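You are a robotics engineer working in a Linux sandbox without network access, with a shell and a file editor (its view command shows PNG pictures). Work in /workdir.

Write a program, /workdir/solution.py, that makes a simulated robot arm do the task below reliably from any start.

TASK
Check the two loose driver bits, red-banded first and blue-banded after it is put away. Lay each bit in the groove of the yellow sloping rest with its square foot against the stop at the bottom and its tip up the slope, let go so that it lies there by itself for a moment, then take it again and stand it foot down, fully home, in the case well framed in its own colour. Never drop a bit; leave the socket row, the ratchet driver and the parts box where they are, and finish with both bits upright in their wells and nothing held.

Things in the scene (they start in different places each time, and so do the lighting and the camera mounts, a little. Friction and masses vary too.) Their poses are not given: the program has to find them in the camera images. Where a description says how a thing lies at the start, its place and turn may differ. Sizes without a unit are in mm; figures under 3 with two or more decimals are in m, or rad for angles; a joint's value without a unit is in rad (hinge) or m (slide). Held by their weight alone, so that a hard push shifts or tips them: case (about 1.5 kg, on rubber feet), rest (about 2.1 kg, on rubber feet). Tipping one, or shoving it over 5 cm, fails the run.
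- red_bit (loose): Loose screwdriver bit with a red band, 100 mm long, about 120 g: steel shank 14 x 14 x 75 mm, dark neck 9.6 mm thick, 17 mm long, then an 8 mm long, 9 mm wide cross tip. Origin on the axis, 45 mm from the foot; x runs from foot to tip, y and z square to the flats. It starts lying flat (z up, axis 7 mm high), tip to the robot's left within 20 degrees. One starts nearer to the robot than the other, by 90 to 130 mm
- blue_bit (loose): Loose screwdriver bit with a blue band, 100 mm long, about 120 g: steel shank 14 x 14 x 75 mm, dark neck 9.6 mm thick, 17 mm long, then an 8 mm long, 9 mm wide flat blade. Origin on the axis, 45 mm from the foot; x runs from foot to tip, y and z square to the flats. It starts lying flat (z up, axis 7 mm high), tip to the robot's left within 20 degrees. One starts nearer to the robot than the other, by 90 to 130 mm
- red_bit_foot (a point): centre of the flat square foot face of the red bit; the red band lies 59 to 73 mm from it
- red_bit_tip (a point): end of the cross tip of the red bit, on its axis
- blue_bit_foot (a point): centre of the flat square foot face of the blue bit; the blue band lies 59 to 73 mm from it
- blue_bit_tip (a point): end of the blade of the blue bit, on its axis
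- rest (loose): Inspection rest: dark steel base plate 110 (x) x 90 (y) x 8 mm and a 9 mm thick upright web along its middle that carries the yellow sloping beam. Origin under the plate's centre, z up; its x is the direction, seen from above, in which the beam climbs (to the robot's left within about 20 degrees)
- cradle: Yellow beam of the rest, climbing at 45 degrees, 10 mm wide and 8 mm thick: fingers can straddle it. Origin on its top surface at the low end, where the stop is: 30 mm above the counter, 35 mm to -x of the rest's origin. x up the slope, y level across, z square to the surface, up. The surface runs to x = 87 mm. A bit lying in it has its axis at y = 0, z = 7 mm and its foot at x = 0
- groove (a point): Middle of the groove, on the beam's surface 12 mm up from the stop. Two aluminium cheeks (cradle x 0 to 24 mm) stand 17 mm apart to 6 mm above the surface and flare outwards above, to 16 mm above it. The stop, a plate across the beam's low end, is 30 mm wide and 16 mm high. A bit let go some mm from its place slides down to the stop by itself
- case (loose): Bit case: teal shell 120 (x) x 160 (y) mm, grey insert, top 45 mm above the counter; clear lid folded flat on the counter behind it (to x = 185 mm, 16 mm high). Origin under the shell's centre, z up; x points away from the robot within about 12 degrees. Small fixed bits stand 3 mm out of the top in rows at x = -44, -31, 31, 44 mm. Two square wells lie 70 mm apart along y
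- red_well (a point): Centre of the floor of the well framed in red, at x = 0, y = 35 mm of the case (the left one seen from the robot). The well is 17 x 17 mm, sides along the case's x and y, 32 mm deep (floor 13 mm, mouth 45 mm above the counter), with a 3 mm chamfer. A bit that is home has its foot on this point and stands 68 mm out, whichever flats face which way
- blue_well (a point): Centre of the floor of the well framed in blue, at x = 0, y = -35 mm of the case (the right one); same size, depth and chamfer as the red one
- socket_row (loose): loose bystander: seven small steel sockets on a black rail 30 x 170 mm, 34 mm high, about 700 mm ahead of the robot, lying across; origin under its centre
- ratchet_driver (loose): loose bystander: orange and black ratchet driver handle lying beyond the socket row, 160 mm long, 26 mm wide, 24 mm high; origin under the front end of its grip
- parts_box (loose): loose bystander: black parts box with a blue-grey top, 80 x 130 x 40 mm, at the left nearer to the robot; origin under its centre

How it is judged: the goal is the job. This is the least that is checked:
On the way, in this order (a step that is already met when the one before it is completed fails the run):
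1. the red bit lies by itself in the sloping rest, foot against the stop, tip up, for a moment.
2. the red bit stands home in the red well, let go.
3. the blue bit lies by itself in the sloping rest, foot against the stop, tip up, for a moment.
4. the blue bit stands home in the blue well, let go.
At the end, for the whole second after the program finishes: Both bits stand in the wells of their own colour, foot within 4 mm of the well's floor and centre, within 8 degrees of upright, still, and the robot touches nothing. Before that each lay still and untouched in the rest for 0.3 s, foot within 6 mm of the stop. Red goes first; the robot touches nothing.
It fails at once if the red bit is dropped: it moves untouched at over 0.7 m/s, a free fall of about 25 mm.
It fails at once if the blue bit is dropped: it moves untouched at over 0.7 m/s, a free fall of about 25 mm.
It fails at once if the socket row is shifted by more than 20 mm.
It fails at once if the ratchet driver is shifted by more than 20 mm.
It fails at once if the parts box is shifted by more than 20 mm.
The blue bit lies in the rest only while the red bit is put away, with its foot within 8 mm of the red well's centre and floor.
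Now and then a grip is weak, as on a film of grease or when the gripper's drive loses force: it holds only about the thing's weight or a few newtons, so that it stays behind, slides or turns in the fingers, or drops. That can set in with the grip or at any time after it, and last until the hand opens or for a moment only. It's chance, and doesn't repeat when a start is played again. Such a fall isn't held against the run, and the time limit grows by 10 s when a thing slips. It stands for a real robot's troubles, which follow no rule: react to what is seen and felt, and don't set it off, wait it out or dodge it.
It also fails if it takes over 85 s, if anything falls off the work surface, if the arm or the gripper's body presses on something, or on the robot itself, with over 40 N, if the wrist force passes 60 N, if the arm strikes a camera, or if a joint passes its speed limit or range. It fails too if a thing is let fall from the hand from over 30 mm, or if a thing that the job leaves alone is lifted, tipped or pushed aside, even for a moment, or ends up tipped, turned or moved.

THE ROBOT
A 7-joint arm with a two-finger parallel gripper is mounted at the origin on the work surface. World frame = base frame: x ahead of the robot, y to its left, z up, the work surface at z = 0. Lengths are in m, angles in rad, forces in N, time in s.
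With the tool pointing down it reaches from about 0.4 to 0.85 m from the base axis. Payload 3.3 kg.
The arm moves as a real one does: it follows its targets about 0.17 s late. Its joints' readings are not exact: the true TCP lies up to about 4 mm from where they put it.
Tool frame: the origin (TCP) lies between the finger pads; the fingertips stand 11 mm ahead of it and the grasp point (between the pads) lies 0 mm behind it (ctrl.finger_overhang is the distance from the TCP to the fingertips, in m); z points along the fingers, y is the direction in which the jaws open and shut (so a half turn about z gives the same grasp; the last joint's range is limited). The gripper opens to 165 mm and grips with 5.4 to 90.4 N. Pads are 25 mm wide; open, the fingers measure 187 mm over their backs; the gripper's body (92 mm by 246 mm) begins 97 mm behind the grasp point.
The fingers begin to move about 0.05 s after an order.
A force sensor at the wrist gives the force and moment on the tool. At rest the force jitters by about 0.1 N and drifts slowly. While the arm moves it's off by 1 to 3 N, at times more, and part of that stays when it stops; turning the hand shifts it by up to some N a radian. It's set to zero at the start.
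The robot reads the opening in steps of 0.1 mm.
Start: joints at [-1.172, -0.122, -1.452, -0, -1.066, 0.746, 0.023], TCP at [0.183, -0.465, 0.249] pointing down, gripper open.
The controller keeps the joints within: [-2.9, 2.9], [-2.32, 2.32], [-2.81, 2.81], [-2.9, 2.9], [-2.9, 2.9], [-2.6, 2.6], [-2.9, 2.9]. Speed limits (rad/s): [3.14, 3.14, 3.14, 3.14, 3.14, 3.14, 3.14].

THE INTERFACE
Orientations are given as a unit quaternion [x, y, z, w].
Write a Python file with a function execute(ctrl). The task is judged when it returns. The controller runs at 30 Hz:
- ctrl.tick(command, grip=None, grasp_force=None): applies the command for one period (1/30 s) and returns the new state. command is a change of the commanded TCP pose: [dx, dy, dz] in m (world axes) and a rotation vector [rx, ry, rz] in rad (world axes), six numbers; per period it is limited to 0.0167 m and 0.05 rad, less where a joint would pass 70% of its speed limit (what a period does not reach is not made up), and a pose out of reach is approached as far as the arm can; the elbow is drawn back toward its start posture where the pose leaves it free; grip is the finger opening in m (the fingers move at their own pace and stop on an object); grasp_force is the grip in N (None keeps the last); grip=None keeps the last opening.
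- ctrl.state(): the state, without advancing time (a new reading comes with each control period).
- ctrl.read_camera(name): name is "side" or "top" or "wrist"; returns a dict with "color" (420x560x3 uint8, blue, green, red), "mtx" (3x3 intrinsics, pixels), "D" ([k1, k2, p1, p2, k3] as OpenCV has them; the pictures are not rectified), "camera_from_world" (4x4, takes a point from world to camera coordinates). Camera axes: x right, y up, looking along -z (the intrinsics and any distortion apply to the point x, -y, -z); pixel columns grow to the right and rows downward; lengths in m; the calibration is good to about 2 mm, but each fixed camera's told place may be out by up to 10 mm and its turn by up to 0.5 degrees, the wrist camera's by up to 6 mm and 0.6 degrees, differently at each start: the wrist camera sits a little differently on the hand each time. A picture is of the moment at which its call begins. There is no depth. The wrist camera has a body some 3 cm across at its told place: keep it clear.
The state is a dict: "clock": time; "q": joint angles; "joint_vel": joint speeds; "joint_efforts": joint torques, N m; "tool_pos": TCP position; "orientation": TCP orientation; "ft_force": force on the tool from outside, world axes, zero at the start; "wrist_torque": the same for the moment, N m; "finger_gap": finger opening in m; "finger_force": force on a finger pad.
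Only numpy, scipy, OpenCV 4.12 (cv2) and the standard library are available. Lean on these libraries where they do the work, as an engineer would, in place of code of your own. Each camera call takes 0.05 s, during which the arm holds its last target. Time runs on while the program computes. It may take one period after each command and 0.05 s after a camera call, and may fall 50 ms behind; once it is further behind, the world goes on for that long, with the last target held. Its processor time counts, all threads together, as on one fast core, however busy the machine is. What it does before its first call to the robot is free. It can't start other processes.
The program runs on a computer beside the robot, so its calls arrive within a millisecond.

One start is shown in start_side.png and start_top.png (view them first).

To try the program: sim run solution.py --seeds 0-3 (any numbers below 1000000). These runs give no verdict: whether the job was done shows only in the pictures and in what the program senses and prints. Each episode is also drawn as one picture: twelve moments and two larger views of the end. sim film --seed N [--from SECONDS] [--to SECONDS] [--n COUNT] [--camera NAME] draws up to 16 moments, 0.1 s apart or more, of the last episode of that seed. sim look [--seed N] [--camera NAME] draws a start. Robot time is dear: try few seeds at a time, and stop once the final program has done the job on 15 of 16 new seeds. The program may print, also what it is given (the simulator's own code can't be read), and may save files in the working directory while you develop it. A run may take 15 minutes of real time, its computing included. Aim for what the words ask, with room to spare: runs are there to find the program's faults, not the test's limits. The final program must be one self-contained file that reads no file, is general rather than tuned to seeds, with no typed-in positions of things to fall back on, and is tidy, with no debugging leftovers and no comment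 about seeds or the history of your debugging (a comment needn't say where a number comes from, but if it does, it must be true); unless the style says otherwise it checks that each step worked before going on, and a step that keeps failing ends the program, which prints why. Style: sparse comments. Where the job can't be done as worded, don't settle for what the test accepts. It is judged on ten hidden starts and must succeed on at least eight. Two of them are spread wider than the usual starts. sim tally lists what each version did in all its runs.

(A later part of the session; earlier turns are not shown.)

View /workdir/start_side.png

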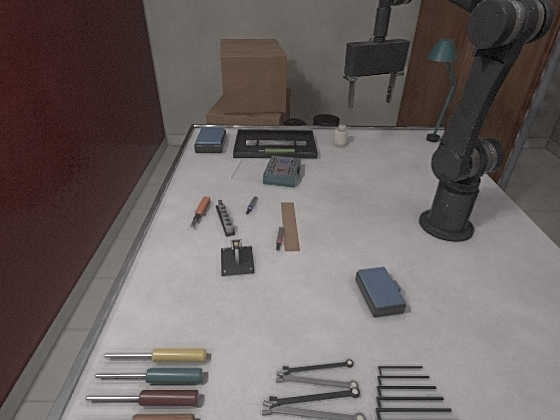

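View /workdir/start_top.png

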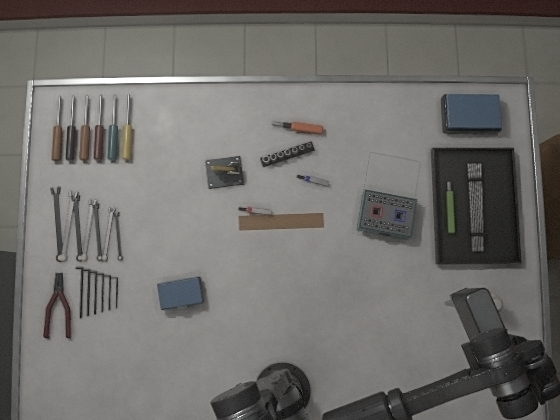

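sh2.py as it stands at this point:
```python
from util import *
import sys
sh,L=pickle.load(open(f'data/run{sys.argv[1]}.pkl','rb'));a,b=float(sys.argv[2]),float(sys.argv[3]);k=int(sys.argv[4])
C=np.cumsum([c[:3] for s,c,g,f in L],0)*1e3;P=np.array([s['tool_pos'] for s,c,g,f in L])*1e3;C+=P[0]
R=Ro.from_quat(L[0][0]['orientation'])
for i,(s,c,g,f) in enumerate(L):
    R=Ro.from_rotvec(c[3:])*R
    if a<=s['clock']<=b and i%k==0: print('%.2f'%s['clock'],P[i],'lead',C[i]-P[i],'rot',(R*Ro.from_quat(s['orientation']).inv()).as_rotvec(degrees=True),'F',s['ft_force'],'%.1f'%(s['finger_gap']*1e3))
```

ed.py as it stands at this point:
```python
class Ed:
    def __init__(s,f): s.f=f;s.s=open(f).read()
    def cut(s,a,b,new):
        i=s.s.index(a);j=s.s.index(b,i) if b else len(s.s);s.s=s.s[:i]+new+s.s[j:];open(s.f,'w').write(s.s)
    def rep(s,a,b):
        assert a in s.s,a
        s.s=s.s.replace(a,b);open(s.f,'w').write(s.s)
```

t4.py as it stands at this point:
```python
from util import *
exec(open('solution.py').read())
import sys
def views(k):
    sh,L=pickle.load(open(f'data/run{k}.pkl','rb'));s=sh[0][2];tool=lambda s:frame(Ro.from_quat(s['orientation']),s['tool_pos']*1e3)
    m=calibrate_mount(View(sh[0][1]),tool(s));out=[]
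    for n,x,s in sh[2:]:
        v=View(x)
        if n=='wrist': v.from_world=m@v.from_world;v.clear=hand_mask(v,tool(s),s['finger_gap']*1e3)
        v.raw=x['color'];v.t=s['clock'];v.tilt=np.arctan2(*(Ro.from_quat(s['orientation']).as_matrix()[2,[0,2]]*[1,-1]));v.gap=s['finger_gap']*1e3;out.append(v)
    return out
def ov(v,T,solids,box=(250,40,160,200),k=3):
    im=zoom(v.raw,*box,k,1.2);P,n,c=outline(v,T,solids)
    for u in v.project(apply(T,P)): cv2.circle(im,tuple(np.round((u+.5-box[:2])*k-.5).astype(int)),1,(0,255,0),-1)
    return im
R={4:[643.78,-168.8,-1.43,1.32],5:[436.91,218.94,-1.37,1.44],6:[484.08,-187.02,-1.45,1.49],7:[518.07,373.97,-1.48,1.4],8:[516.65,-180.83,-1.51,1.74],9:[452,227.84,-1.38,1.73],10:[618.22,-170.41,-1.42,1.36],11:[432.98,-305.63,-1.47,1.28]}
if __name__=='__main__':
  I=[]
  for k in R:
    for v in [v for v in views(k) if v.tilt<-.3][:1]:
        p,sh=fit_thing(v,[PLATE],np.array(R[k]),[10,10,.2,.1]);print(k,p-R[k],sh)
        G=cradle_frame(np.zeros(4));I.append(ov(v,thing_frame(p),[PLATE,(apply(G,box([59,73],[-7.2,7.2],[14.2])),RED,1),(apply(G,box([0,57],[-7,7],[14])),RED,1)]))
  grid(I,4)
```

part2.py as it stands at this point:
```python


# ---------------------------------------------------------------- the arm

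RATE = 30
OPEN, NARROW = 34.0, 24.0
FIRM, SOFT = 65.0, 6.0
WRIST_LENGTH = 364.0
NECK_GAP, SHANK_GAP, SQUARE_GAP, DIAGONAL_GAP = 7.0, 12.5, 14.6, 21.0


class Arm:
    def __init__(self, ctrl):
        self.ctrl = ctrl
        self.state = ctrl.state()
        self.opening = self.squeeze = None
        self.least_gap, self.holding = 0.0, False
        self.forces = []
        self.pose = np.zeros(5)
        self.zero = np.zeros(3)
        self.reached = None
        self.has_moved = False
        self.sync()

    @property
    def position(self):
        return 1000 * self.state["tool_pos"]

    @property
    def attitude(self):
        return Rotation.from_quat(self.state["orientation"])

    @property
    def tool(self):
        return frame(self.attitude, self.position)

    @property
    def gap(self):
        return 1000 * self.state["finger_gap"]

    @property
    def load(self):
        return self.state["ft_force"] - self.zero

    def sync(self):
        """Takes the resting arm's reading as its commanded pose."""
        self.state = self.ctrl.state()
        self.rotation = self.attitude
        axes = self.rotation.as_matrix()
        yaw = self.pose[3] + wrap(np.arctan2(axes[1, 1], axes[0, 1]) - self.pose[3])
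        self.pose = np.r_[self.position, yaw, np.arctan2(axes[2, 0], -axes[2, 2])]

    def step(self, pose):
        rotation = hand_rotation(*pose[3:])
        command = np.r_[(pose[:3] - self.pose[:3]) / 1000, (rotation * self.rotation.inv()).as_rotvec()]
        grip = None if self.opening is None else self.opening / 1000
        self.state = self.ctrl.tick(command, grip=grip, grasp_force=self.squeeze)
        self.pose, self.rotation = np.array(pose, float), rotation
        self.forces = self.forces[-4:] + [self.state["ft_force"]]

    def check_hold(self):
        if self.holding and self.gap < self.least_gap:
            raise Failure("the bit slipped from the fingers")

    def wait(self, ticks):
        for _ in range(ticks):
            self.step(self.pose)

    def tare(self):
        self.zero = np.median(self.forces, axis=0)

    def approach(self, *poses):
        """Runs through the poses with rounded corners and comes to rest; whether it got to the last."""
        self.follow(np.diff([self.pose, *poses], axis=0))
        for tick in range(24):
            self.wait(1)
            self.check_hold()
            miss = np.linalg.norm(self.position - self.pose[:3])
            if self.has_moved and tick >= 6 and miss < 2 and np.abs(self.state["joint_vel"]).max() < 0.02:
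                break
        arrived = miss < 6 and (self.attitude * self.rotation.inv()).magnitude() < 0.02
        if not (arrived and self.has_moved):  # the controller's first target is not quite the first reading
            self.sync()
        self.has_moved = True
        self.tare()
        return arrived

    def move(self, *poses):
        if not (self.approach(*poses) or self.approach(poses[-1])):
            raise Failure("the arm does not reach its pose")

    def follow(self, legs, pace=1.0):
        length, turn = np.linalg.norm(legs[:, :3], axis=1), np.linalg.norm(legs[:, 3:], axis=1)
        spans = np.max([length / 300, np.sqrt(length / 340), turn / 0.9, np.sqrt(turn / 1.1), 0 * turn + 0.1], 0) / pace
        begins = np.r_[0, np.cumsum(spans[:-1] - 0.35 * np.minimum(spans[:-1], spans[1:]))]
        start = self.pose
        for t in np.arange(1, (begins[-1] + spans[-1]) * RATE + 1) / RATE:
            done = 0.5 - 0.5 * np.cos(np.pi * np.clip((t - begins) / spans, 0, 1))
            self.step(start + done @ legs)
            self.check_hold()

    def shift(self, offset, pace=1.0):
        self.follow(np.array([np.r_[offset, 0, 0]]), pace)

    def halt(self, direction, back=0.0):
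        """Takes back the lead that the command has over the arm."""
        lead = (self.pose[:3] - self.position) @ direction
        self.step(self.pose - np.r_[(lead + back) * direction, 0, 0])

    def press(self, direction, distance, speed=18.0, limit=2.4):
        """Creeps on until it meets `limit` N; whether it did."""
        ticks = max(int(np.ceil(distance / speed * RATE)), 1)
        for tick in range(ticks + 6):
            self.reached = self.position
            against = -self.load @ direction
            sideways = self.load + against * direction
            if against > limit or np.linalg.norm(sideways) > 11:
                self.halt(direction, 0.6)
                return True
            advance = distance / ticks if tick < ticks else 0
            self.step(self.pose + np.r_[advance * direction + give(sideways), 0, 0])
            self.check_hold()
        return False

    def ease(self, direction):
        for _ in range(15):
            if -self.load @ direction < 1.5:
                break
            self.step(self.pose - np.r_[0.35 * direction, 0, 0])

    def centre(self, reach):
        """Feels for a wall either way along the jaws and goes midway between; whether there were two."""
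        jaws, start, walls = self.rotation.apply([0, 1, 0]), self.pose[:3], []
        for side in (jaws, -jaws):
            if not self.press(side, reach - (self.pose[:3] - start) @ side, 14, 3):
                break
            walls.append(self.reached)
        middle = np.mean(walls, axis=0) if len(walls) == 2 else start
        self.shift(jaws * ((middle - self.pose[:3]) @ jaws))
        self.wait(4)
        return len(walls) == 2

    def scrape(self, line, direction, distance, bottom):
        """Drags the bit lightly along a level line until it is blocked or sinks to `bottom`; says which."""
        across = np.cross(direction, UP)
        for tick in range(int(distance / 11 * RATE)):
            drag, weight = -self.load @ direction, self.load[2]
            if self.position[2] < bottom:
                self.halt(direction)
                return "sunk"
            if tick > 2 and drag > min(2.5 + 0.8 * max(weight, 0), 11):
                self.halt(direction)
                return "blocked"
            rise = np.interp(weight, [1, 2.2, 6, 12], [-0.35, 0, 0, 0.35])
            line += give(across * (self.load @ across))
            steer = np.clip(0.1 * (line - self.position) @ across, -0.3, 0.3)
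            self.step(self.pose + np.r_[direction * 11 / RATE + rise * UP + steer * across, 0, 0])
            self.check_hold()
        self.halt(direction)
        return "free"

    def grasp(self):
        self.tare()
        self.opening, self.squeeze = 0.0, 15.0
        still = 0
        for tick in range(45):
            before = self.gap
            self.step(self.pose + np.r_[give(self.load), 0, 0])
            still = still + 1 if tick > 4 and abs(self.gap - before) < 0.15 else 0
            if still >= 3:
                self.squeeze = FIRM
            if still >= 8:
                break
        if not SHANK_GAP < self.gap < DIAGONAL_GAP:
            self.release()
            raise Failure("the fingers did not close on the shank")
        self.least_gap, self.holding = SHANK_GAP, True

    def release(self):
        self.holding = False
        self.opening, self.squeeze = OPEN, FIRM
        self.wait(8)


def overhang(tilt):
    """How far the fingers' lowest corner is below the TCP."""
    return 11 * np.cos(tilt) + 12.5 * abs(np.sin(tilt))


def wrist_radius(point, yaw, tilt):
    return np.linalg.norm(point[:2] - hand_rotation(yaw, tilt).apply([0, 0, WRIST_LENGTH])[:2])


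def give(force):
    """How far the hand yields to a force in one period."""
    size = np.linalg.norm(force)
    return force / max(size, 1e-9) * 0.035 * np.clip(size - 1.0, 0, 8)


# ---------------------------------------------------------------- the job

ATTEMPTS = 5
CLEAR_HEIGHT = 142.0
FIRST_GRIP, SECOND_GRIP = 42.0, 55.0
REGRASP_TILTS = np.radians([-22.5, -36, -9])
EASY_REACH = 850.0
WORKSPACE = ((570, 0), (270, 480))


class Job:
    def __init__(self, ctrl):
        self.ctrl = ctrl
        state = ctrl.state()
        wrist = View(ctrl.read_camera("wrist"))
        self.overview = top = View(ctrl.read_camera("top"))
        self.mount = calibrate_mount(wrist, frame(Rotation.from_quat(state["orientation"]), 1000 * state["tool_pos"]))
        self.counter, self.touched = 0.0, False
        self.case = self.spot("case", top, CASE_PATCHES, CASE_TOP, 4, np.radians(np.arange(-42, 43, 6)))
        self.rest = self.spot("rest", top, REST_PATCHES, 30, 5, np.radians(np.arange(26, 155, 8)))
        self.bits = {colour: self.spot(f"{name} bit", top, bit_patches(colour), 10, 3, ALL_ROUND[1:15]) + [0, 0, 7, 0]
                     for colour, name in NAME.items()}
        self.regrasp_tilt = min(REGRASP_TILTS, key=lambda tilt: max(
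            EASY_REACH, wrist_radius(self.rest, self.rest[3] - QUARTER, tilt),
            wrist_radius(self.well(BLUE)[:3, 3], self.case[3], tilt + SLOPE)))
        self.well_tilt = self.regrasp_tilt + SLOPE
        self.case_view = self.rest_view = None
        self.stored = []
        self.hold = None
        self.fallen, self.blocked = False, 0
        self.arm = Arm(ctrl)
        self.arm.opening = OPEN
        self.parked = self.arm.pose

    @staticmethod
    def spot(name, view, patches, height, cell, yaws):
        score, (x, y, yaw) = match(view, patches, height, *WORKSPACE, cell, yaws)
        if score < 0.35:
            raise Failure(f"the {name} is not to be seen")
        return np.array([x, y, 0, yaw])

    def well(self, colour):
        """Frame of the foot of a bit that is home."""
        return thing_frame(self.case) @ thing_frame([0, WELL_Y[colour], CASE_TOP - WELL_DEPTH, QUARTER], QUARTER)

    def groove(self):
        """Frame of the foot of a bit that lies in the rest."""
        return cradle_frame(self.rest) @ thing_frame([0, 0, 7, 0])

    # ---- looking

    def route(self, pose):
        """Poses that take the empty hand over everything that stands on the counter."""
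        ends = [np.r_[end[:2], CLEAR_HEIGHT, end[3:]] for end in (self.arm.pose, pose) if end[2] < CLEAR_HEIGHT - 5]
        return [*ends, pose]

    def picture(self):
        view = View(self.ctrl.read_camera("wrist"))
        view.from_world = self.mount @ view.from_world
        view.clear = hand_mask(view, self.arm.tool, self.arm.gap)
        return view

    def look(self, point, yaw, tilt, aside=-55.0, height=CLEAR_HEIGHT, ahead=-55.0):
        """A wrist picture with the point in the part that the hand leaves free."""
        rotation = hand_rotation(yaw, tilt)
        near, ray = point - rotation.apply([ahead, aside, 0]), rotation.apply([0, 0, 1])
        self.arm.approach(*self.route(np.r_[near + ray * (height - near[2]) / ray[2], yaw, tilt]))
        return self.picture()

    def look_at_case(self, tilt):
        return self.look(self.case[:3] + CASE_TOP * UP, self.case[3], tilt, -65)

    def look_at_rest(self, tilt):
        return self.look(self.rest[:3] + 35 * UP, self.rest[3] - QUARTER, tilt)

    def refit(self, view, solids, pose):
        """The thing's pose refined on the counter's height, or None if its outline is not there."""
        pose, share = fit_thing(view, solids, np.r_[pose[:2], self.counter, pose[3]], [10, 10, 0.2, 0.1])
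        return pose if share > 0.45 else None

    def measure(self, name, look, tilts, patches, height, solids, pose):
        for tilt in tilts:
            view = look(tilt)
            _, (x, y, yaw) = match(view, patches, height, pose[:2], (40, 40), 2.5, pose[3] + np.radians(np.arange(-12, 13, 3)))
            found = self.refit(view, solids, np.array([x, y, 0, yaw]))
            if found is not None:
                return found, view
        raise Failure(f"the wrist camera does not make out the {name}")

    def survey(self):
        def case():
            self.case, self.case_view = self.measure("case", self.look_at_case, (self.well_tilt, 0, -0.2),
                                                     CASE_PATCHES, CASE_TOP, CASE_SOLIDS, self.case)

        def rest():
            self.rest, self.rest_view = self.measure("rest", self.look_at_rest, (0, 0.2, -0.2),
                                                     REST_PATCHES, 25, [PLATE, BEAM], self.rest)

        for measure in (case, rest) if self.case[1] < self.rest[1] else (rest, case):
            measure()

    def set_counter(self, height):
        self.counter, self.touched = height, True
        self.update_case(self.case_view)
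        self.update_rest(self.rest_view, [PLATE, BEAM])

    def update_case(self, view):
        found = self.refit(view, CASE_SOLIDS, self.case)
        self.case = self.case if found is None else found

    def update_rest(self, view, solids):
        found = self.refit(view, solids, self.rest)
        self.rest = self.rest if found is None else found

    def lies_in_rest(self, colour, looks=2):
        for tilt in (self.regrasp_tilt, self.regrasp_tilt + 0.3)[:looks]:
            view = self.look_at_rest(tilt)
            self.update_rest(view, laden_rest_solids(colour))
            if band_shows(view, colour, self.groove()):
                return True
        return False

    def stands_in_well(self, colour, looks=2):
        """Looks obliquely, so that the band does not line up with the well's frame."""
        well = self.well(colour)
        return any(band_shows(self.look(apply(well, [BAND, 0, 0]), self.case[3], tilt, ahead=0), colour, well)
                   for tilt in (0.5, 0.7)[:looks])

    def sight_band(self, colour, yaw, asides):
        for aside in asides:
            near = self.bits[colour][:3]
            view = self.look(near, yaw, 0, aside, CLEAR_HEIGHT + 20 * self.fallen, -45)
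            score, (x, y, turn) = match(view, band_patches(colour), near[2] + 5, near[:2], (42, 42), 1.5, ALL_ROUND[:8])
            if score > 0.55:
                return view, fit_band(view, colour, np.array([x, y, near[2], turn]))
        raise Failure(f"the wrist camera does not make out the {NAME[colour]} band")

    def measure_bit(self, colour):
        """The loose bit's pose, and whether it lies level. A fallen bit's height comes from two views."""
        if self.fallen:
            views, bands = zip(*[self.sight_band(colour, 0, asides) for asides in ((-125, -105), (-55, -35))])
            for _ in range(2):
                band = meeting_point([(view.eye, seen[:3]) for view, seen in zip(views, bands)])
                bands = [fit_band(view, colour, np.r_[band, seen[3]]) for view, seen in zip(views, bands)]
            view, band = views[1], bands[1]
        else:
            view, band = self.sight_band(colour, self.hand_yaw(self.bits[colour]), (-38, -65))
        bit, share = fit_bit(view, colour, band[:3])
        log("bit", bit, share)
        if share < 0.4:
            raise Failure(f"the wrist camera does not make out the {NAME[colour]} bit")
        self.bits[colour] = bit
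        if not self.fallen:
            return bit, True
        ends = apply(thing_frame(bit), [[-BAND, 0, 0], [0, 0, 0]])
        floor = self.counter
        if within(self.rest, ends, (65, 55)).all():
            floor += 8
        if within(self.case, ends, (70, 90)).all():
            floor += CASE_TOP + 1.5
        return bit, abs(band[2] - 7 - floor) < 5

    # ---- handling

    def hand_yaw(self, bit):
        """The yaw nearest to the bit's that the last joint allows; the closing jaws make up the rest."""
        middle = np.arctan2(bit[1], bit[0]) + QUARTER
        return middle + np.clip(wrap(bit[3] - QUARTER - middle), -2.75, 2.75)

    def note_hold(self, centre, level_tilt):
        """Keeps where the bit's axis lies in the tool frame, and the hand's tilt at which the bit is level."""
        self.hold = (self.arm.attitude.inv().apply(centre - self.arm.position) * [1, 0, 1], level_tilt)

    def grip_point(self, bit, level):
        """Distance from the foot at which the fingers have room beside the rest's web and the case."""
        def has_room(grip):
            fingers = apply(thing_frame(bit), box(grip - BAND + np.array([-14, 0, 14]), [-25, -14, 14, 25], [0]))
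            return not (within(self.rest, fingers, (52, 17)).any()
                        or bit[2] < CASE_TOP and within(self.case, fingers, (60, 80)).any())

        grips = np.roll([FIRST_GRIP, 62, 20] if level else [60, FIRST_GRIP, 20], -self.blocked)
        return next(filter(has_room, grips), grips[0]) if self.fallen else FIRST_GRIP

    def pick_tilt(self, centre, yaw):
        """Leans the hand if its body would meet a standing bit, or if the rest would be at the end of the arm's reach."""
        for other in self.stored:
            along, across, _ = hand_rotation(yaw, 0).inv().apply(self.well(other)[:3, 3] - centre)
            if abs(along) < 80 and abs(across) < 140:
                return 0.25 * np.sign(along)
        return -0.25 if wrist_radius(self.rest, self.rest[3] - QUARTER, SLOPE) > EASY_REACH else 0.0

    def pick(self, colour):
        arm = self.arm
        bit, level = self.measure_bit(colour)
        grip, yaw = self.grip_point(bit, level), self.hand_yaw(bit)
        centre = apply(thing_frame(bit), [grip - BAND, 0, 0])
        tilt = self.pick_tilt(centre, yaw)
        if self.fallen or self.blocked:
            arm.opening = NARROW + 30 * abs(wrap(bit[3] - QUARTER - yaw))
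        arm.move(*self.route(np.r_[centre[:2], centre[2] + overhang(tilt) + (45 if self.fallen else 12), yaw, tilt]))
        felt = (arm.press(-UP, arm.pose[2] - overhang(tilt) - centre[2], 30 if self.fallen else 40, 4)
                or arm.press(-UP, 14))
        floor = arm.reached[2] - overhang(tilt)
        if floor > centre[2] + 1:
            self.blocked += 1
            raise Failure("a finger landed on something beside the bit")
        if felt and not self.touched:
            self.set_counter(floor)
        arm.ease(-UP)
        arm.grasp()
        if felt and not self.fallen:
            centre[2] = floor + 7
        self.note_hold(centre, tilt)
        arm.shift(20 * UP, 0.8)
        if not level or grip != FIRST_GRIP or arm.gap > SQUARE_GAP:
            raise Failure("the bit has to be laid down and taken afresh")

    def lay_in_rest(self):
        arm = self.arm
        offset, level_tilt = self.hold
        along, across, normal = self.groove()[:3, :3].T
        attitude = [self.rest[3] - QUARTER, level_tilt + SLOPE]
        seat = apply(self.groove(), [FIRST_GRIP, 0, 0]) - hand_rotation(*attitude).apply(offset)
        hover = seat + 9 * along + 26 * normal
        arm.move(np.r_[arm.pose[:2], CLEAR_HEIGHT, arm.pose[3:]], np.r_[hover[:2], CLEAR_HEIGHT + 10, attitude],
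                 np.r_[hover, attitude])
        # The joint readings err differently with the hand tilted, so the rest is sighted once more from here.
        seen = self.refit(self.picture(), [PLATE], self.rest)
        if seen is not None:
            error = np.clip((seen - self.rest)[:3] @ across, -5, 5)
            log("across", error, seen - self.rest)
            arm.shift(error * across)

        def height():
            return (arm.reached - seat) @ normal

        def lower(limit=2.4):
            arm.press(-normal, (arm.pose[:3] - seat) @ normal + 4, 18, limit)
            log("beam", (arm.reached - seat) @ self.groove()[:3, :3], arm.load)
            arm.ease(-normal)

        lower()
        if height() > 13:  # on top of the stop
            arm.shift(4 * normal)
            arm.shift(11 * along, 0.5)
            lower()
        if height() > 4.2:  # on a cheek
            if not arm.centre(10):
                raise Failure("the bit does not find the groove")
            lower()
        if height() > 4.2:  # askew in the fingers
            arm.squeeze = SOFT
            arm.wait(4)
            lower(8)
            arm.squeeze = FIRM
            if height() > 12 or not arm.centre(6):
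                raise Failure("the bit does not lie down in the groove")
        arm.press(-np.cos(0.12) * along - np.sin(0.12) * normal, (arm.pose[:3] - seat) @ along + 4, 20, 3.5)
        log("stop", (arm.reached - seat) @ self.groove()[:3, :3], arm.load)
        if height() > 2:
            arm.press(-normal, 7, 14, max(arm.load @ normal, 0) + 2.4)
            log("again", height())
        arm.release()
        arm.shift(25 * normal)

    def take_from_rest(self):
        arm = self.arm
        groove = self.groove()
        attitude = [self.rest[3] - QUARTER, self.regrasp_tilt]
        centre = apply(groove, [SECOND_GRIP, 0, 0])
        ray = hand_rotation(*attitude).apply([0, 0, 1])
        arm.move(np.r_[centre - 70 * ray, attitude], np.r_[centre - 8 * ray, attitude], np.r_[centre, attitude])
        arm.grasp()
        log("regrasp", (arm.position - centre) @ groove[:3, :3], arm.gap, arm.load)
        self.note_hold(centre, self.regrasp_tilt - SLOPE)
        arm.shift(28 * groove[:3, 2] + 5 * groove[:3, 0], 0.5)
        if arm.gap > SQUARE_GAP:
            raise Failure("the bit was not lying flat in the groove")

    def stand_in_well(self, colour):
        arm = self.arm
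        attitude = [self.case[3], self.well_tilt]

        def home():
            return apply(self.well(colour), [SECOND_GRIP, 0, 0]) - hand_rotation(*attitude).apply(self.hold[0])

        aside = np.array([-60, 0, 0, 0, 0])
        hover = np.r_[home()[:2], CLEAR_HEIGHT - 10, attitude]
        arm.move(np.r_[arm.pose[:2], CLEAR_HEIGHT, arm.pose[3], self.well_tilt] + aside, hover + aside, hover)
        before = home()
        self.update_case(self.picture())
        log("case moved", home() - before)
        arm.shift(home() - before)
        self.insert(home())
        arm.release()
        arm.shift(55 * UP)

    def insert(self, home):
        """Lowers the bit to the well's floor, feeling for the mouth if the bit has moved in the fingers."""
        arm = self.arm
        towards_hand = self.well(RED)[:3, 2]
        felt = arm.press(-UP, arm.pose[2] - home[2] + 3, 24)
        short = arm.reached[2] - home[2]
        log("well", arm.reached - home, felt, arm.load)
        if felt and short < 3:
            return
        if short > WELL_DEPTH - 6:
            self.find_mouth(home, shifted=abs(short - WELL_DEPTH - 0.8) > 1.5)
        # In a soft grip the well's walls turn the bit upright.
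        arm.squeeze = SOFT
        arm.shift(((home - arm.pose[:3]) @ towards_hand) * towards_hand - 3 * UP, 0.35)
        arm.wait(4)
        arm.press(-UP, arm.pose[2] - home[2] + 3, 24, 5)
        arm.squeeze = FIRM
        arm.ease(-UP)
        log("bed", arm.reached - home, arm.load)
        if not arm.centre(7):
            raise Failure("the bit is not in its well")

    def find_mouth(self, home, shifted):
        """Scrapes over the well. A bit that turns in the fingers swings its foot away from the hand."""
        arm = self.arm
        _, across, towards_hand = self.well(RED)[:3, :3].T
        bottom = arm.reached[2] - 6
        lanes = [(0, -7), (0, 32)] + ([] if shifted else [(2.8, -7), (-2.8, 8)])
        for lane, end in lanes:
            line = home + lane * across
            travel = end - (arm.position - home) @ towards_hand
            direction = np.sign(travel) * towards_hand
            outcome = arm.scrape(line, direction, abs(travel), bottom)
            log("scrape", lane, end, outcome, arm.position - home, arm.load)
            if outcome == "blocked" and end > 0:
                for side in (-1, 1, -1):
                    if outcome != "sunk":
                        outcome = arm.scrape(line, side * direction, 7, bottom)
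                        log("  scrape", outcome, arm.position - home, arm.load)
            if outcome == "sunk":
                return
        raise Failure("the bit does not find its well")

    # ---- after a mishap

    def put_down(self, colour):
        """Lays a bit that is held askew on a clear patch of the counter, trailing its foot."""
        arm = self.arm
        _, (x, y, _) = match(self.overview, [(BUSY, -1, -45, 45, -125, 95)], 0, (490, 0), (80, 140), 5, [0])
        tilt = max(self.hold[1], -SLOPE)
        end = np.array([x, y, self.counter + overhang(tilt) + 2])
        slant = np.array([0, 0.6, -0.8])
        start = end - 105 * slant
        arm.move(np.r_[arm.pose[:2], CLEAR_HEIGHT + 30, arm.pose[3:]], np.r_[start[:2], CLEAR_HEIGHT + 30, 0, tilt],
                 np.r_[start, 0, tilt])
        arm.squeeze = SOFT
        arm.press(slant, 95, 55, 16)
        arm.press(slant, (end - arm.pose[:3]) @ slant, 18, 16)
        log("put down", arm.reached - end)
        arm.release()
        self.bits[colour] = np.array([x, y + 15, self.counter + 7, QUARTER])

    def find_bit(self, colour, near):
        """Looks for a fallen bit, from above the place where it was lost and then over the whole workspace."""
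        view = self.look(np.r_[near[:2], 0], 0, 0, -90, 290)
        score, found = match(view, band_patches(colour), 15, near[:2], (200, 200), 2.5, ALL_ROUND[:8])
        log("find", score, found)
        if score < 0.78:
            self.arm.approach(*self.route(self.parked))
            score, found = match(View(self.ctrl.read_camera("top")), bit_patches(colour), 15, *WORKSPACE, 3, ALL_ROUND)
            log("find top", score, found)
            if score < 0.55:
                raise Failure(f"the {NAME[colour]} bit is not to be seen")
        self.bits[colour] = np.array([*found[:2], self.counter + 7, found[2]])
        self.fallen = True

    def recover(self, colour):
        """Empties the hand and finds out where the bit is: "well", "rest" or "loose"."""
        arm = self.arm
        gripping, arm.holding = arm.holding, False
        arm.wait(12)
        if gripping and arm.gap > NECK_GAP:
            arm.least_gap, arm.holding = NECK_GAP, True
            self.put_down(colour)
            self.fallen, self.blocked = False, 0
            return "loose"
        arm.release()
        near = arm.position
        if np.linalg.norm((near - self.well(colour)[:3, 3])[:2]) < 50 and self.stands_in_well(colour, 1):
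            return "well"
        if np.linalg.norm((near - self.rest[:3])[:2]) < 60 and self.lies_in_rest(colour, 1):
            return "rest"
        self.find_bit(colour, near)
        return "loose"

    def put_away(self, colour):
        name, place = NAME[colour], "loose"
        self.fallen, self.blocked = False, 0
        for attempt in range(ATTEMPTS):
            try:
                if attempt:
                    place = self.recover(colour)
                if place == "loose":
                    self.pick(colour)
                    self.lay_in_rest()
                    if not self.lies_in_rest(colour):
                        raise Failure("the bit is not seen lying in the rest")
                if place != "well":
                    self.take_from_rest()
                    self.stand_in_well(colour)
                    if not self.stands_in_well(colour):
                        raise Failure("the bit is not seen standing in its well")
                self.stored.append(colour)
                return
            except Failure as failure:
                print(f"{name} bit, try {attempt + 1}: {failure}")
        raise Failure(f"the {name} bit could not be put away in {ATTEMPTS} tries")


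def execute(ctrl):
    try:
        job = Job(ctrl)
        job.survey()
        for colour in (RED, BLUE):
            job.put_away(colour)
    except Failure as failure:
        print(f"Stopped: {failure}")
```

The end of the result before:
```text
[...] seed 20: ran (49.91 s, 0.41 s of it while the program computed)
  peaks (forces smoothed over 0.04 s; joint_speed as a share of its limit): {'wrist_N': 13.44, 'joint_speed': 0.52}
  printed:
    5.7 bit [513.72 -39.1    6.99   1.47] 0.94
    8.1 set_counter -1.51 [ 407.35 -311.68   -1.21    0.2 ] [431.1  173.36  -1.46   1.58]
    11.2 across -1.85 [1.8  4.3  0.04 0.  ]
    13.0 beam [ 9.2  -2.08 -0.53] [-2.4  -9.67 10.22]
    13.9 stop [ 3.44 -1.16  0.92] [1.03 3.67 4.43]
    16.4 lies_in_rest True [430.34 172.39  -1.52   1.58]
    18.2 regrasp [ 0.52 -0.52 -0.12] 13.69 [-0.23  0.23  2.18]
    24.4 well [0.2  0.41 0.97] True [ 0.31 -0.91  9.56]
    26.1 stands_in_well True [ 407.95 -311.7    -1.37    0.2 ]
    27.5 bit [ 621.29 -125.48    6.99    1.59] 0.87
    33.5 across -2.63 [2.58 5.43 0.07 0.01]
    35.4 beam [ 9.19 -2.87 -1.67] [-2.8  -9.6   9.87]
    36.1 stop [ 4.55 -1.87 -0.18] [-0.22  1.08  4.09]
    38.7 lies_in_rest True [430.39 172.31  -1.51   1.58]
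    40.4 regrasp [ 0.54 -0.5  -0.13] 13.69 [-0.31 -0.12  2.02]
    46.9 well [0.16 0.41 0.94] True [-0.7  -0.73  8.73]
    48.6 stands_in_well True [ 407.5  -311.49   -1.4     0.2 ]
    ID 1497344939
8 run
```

```bash
cd /workdir; python3 sh2.py 17 1.5 3.2 3; grep 'seed 18 drawn' o.txt; cp $(grep 'seed 18 drawn' o.txt | awk '{print $NF}') m.png
```

View /workdir/m.png

```text
1.56 [ 506.64 -251.85  170.26] lead [ 49.03  33.23 -13.41] rot [ 0.24 -0.03 -3.71] F [ 1.48 -0.48  0.32] 34.0
1.66 [ 537.63 -230.64  162.63] lead [ 42.35  28.02 -11.65] rot [ 0.21 -0.06 -3.24] F [ 2.03  0.19 -0.71] 34.0
1.76 [ 564.39 -212.39  155.94] lead [34.23 22.03 -9.47] rot [ 0.21 -0.07 -2.54] F [ 1.49  1.22 -0.42] 34.0
1.86 [ 586.03 -197.55  150.47] lead [24.97 15.33 -7.  ] rot [ 0.22 -0.08 -1.91] F [ 2.64 -0.41 -0.56] 34.0
1.96 [ 601.82 -186.64  146.41] lead [14.91  8.19 -4.31] rot [ 0.22 -0.09 -1.22] F [ 1.26 -0.64 -0.35] 34.0
2.06 [ 611.23 -180.2   144.1 ] lead [ 5.9   2.02 -2.1 ] rot [ 0.23 -0.11 -0.61] F [ 1.27  0.39 -0.46] 34.0
2.16 [ 615.18 -178.64  143.85] lead [ 1.95  0.46 -1.85] rot [ 0.28 -0.11 -0.27] F [0.97 0.39 0.28] 34.0
2.26 [ 616.59 -179.    144.28] lead [ 0.54  0.81 -2.28] rot [ 0.33 -0.08 -0.09] F [ 0.84  0.05 -0.1 ] 34.0
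2.36 [ 617.17 -179.25  144.57] lead [-0.04  1.07 -2.58] rot [ 0.34 -0.06 -0.03] F [0.68 0.15 0.04] 34.0
2.46 [ 617.39 -179.31  144.67] lead [-0.26  1.12 -2.67] rot [ 0.35 -0.05 -0.02] F [0.48 0.1  0.12] 34.0
2.56 [ 617.23 -179.27  144.66] lead [-0.1   1.09 -2.67] rot [ 0.33 -0.1  -0.01] F [ 0.43 -0.21  0.1 ] 34.0
2.66 [ 616.79 -179.16  144.62] lead [ 0.35  0.98 -2.62] rot [ 0.31 -0.18 -0.01] F [0.34 0.04 0.23] 34.0
2.76 [ 616.27 -179.01  144.59] lead [ 0.86  0.83 -2.59] rot [ 0.29 -0.27 -0.01] F [ 0.38 -0.08 -0.03] 34.0
2.91 [ 616.84 -179.16  144.52] lead [ 0.13  1.5  -2.52] rot [ 0.31 -0.39 -0.  ] F [0.64 0.09 0.16] 34.0
3.01 [ 617.87 -179.4   144.55] lead [-3.21  9.51 -2.6 ] rot [ 0.75 -0.27  0.14] F [ 1.21 -0.09 -0.07] 34.0
3.11 [ 618.83 -178.12  144.7 ] lead [-9.16 25.   -2.86] rot [1.49 0.14 0.58] F [2.76 0.43 0.13] 34.0
seed 18 drawn, picture: /workdir/pics/film_82_18.png
```

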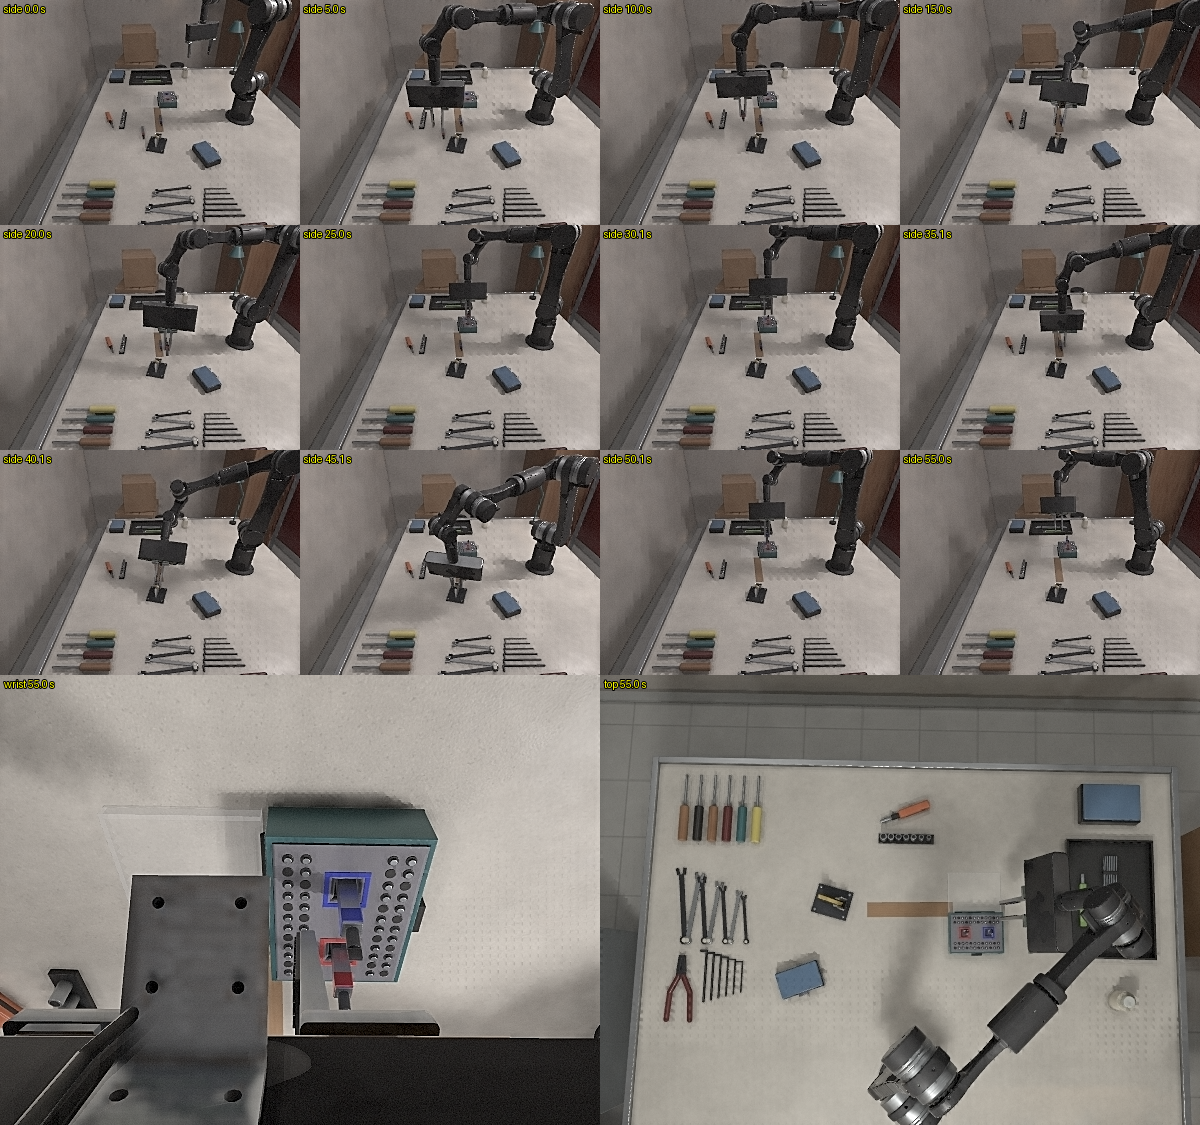

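```bash
cd /workdir; python3 - <<'E'
from ed import *
e=Ed('part2.py')
e.rep("        self.has_moved = False\n","        self.stops = 0\n")
e.rep("if self.has_moved and tick","if self.stops and tick")
e.cut("        if not (arrived and self.has_moved)","        self.tare()\n        return arrived",'''        # The controller's first target is not quite the first reading; the offset is averaged over the stops.
        if not (arrived and self.stops):
            self.sync()
            self.stops = 2
        elif miss < 2.5:
            self.stops += 1
            self.pose[:3] += (self.position - self.pose[:3]) / self.stops
''')
e.cut("        aside = np.array([-60","        before = home()",'''        # The way runs on the robot's side of the beam and of a bit that already stands in the case.
        start = np.r_[arm.pose[:2], CLEAR_HEIGHT, arm.pose[3], self.well_tilt]
        hover = np.r_[home()[:2], CLEAR_HEIGHT - 10, attitude]
        slant = np.clip((hover[0] - start[0]) / abs(hover[1] - start[1]), -0.8, 0.8)
        arm.move(start - [60 + 50 * max(slant, 0), 0, 0, 0, 0], hover - [60 + 85 * max(-slant, 0), 0, 0, 0, 0], hover)
''')
e.rep('''        self.opening, self.squeeze = 0.0, 15.0''','''        before_closing = self.opening
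        self.opening, self.squeeze = 0.0, 15.0''')
e.rep('''            self.release()
            raise Failure("the fingers''','''            self.release(before_closing)
            raise Failure("the fingers''')
e.rep("def release(self):","def release(self, opening=OPEN):");e.rep("self.opening, self.squeeze = OPEN, FIRM","self.opening, self.squeeze = opening, FIRM")
e.rep('''        arm.release()
        near = arm.position''','''        if gripping:
            arm.release(NARROW)
        near = arm.position''')
e.rep('''        ray = hand_rotation(*attitude).apply([0, 0, 1])
        arm.move(''','''        ray = hand_rotation(*attitude).apply([0, 0, 1])
        arm.opening = OPEN
        arm.move(''')
e.rep('''        if self.fallen or self.blocked:
            arm.opening = NARROW + 30 * abs(wrap(bit[3] - QUARTER - yaw))''','''        arm.opening = NARROW + 30 * abs(wrap(bit[3] - QUARTER - yaw)) if self.fallen else OPEN''')
E
cat part1.py part2.py | grep -v '^ *log(' > solution.py
cat > t7.py <<'E'
from t4 import *
import glob
S=[d['top'] for d in D]
for sh in S:
    o=[]
    for pat,z,cell,yw,r in [(CASE_PATCHES,45,4,np.radians(np.arange(-42,43,6)),35),(REST_PATCHES,30,5,np.radians(np.arange(26,155,8)),28),(bit_patches(RED),10,3,ALL_ROUND[1:15],7),(bit_patches(BLUE),10,3,ALL_ROUND[1:15],7)]:
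        v=View(sh);s,p=match(v,pat,z,*WORKSPACE,cell,yw);cv2.circle(v.clear,tuple(v.project([*p[:2],z])[0].astype(int)),r,0,-1);s2,p2=match(v,pat,z,*WORKSPACE,cell,yw);o+=['%.2f/%.2f'%(s,s2),p2[:2].astype(int)]
    print(*o)
E
python3 t7.py
```

```text
1.10/0.32 [794 -84] 1.16/0.63 [745 480] 0.98/0.48 [540 345] 0.99/0.39 [546 273]
0.83/0.28 [778 -44] 1.33/0.42 [ 580 -480] 0.93/0.39 [ 531 -315] 1.01/0.34 [681  33]
0.96/0.28 [714 -60] 0.98/0.67 [755 480] 1.10/0.44 [654 213] 1.10/0.41 [639 141]
1.04/0.32 [774 -84] 1.14/0.67 [735 470] 0.88/0.43 [702  36] 0.85/0.39 [702  36]
0.88/0.25 [806 -92] 1.10/0.63 [730 475] 0.89/0.39 [534 369] 0.95/0.34 [522 300]
0.95/0.29 [786   4] 1.42/0.68 [745 475] 1.03/0.42 [612  57] 1.00/0.35 [ 558 -306]
0.84/0.27 [766 -88] 0.91/0.63 [780 475] 0.89/0.34 [585 324] 0.73/0.32 [387 480]
0.94/0.33 [778 -92] 1.26/0.66 [725 475] 0.96/0.41 [ 444 -291] 0.89/0.40 [ 483 -357]
0.87/0.35 [782 -20] 1.24/0.62 [730 470] 1.00/0.40 [465 396] 0.86/0.33 [432 327]
1.03/0.32 [806 -48] 1.12/0.68 [755 480] 1.03/0.42 [ 609 -192] 0.99/0.33 [690   9]
0.99/0.32 [758 -24] 1.16/0.62 [725 480] 0.89/0.34 [555 357] 0.88/0.24 [816 474]
0.90/0.29 [742 -72] 1.27/0.59 [770 475] 0.89/0.37 [585 255] 0.88/0.31 [645 -30]
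1.06/0.34 [818 -16] 1.41/0.58 [730 480] 0.93/0.51 [ 636 -276] 0.96/0.49 [ 597 -342]
0.85/0.28 [762 -68] 0.78/0.56 [760 480] 0.90/0.31 [ 678 -264] 0.91/0.27 [546 -45]
0.93/0.32 [722 -88] 1.35/0.55 [720 480] 0.99/0.46 [ 579 -309] 0.88/0.39 [ 585 -381]
0.75/0.29 [766 -16] 0.93/0.58 [725 480] 0.84/0.36 [717  21] 0.77/0.35 [717  21]
1.05/0.35 [786 -80] 1.39/0.59 [720 465] 1.01/0.53 [ 657 -237] 1.04/0.43 [ 666 -309]
0.83/0.28 [754 -56] 0.91/0.52 [775 480] 0.88/0.38 [408 261] 0.94/0.37 [414 189]
1.04/0.29 [782 -16] 1.52/0.63 [725 480] 0.97/0.43 [ 426 -171] 0.88/0.30 [600 153]
0.94/0.27 [778 -64] 1.19/0.48 [720 480] 0.97/0.51 [ 612 -234] 0.95/0.46 [ 639 -303]
0.63/0.32 [ 754 -104] 1.38/0.63 [780 470] 0.84/0.33 [ 624 -138] 0.89/0.27 [519 -51]
0.84/0.33 [762  -8] 0.97/0.36 [ 470 -480] 0.96/0.33 [513 369] 0.81/0.29 [501 297]
1.07/0.34 [758 -80] 1.05/0.68 [735 475] 1.00/0.44 [693  27] 0.87/0.40 [693  27]
1.08/0.37 [ 786 -104] 1.06/0.65 [730 470] 0.81/0.46 [594 300] 0.81/0.40 [588 225]
```

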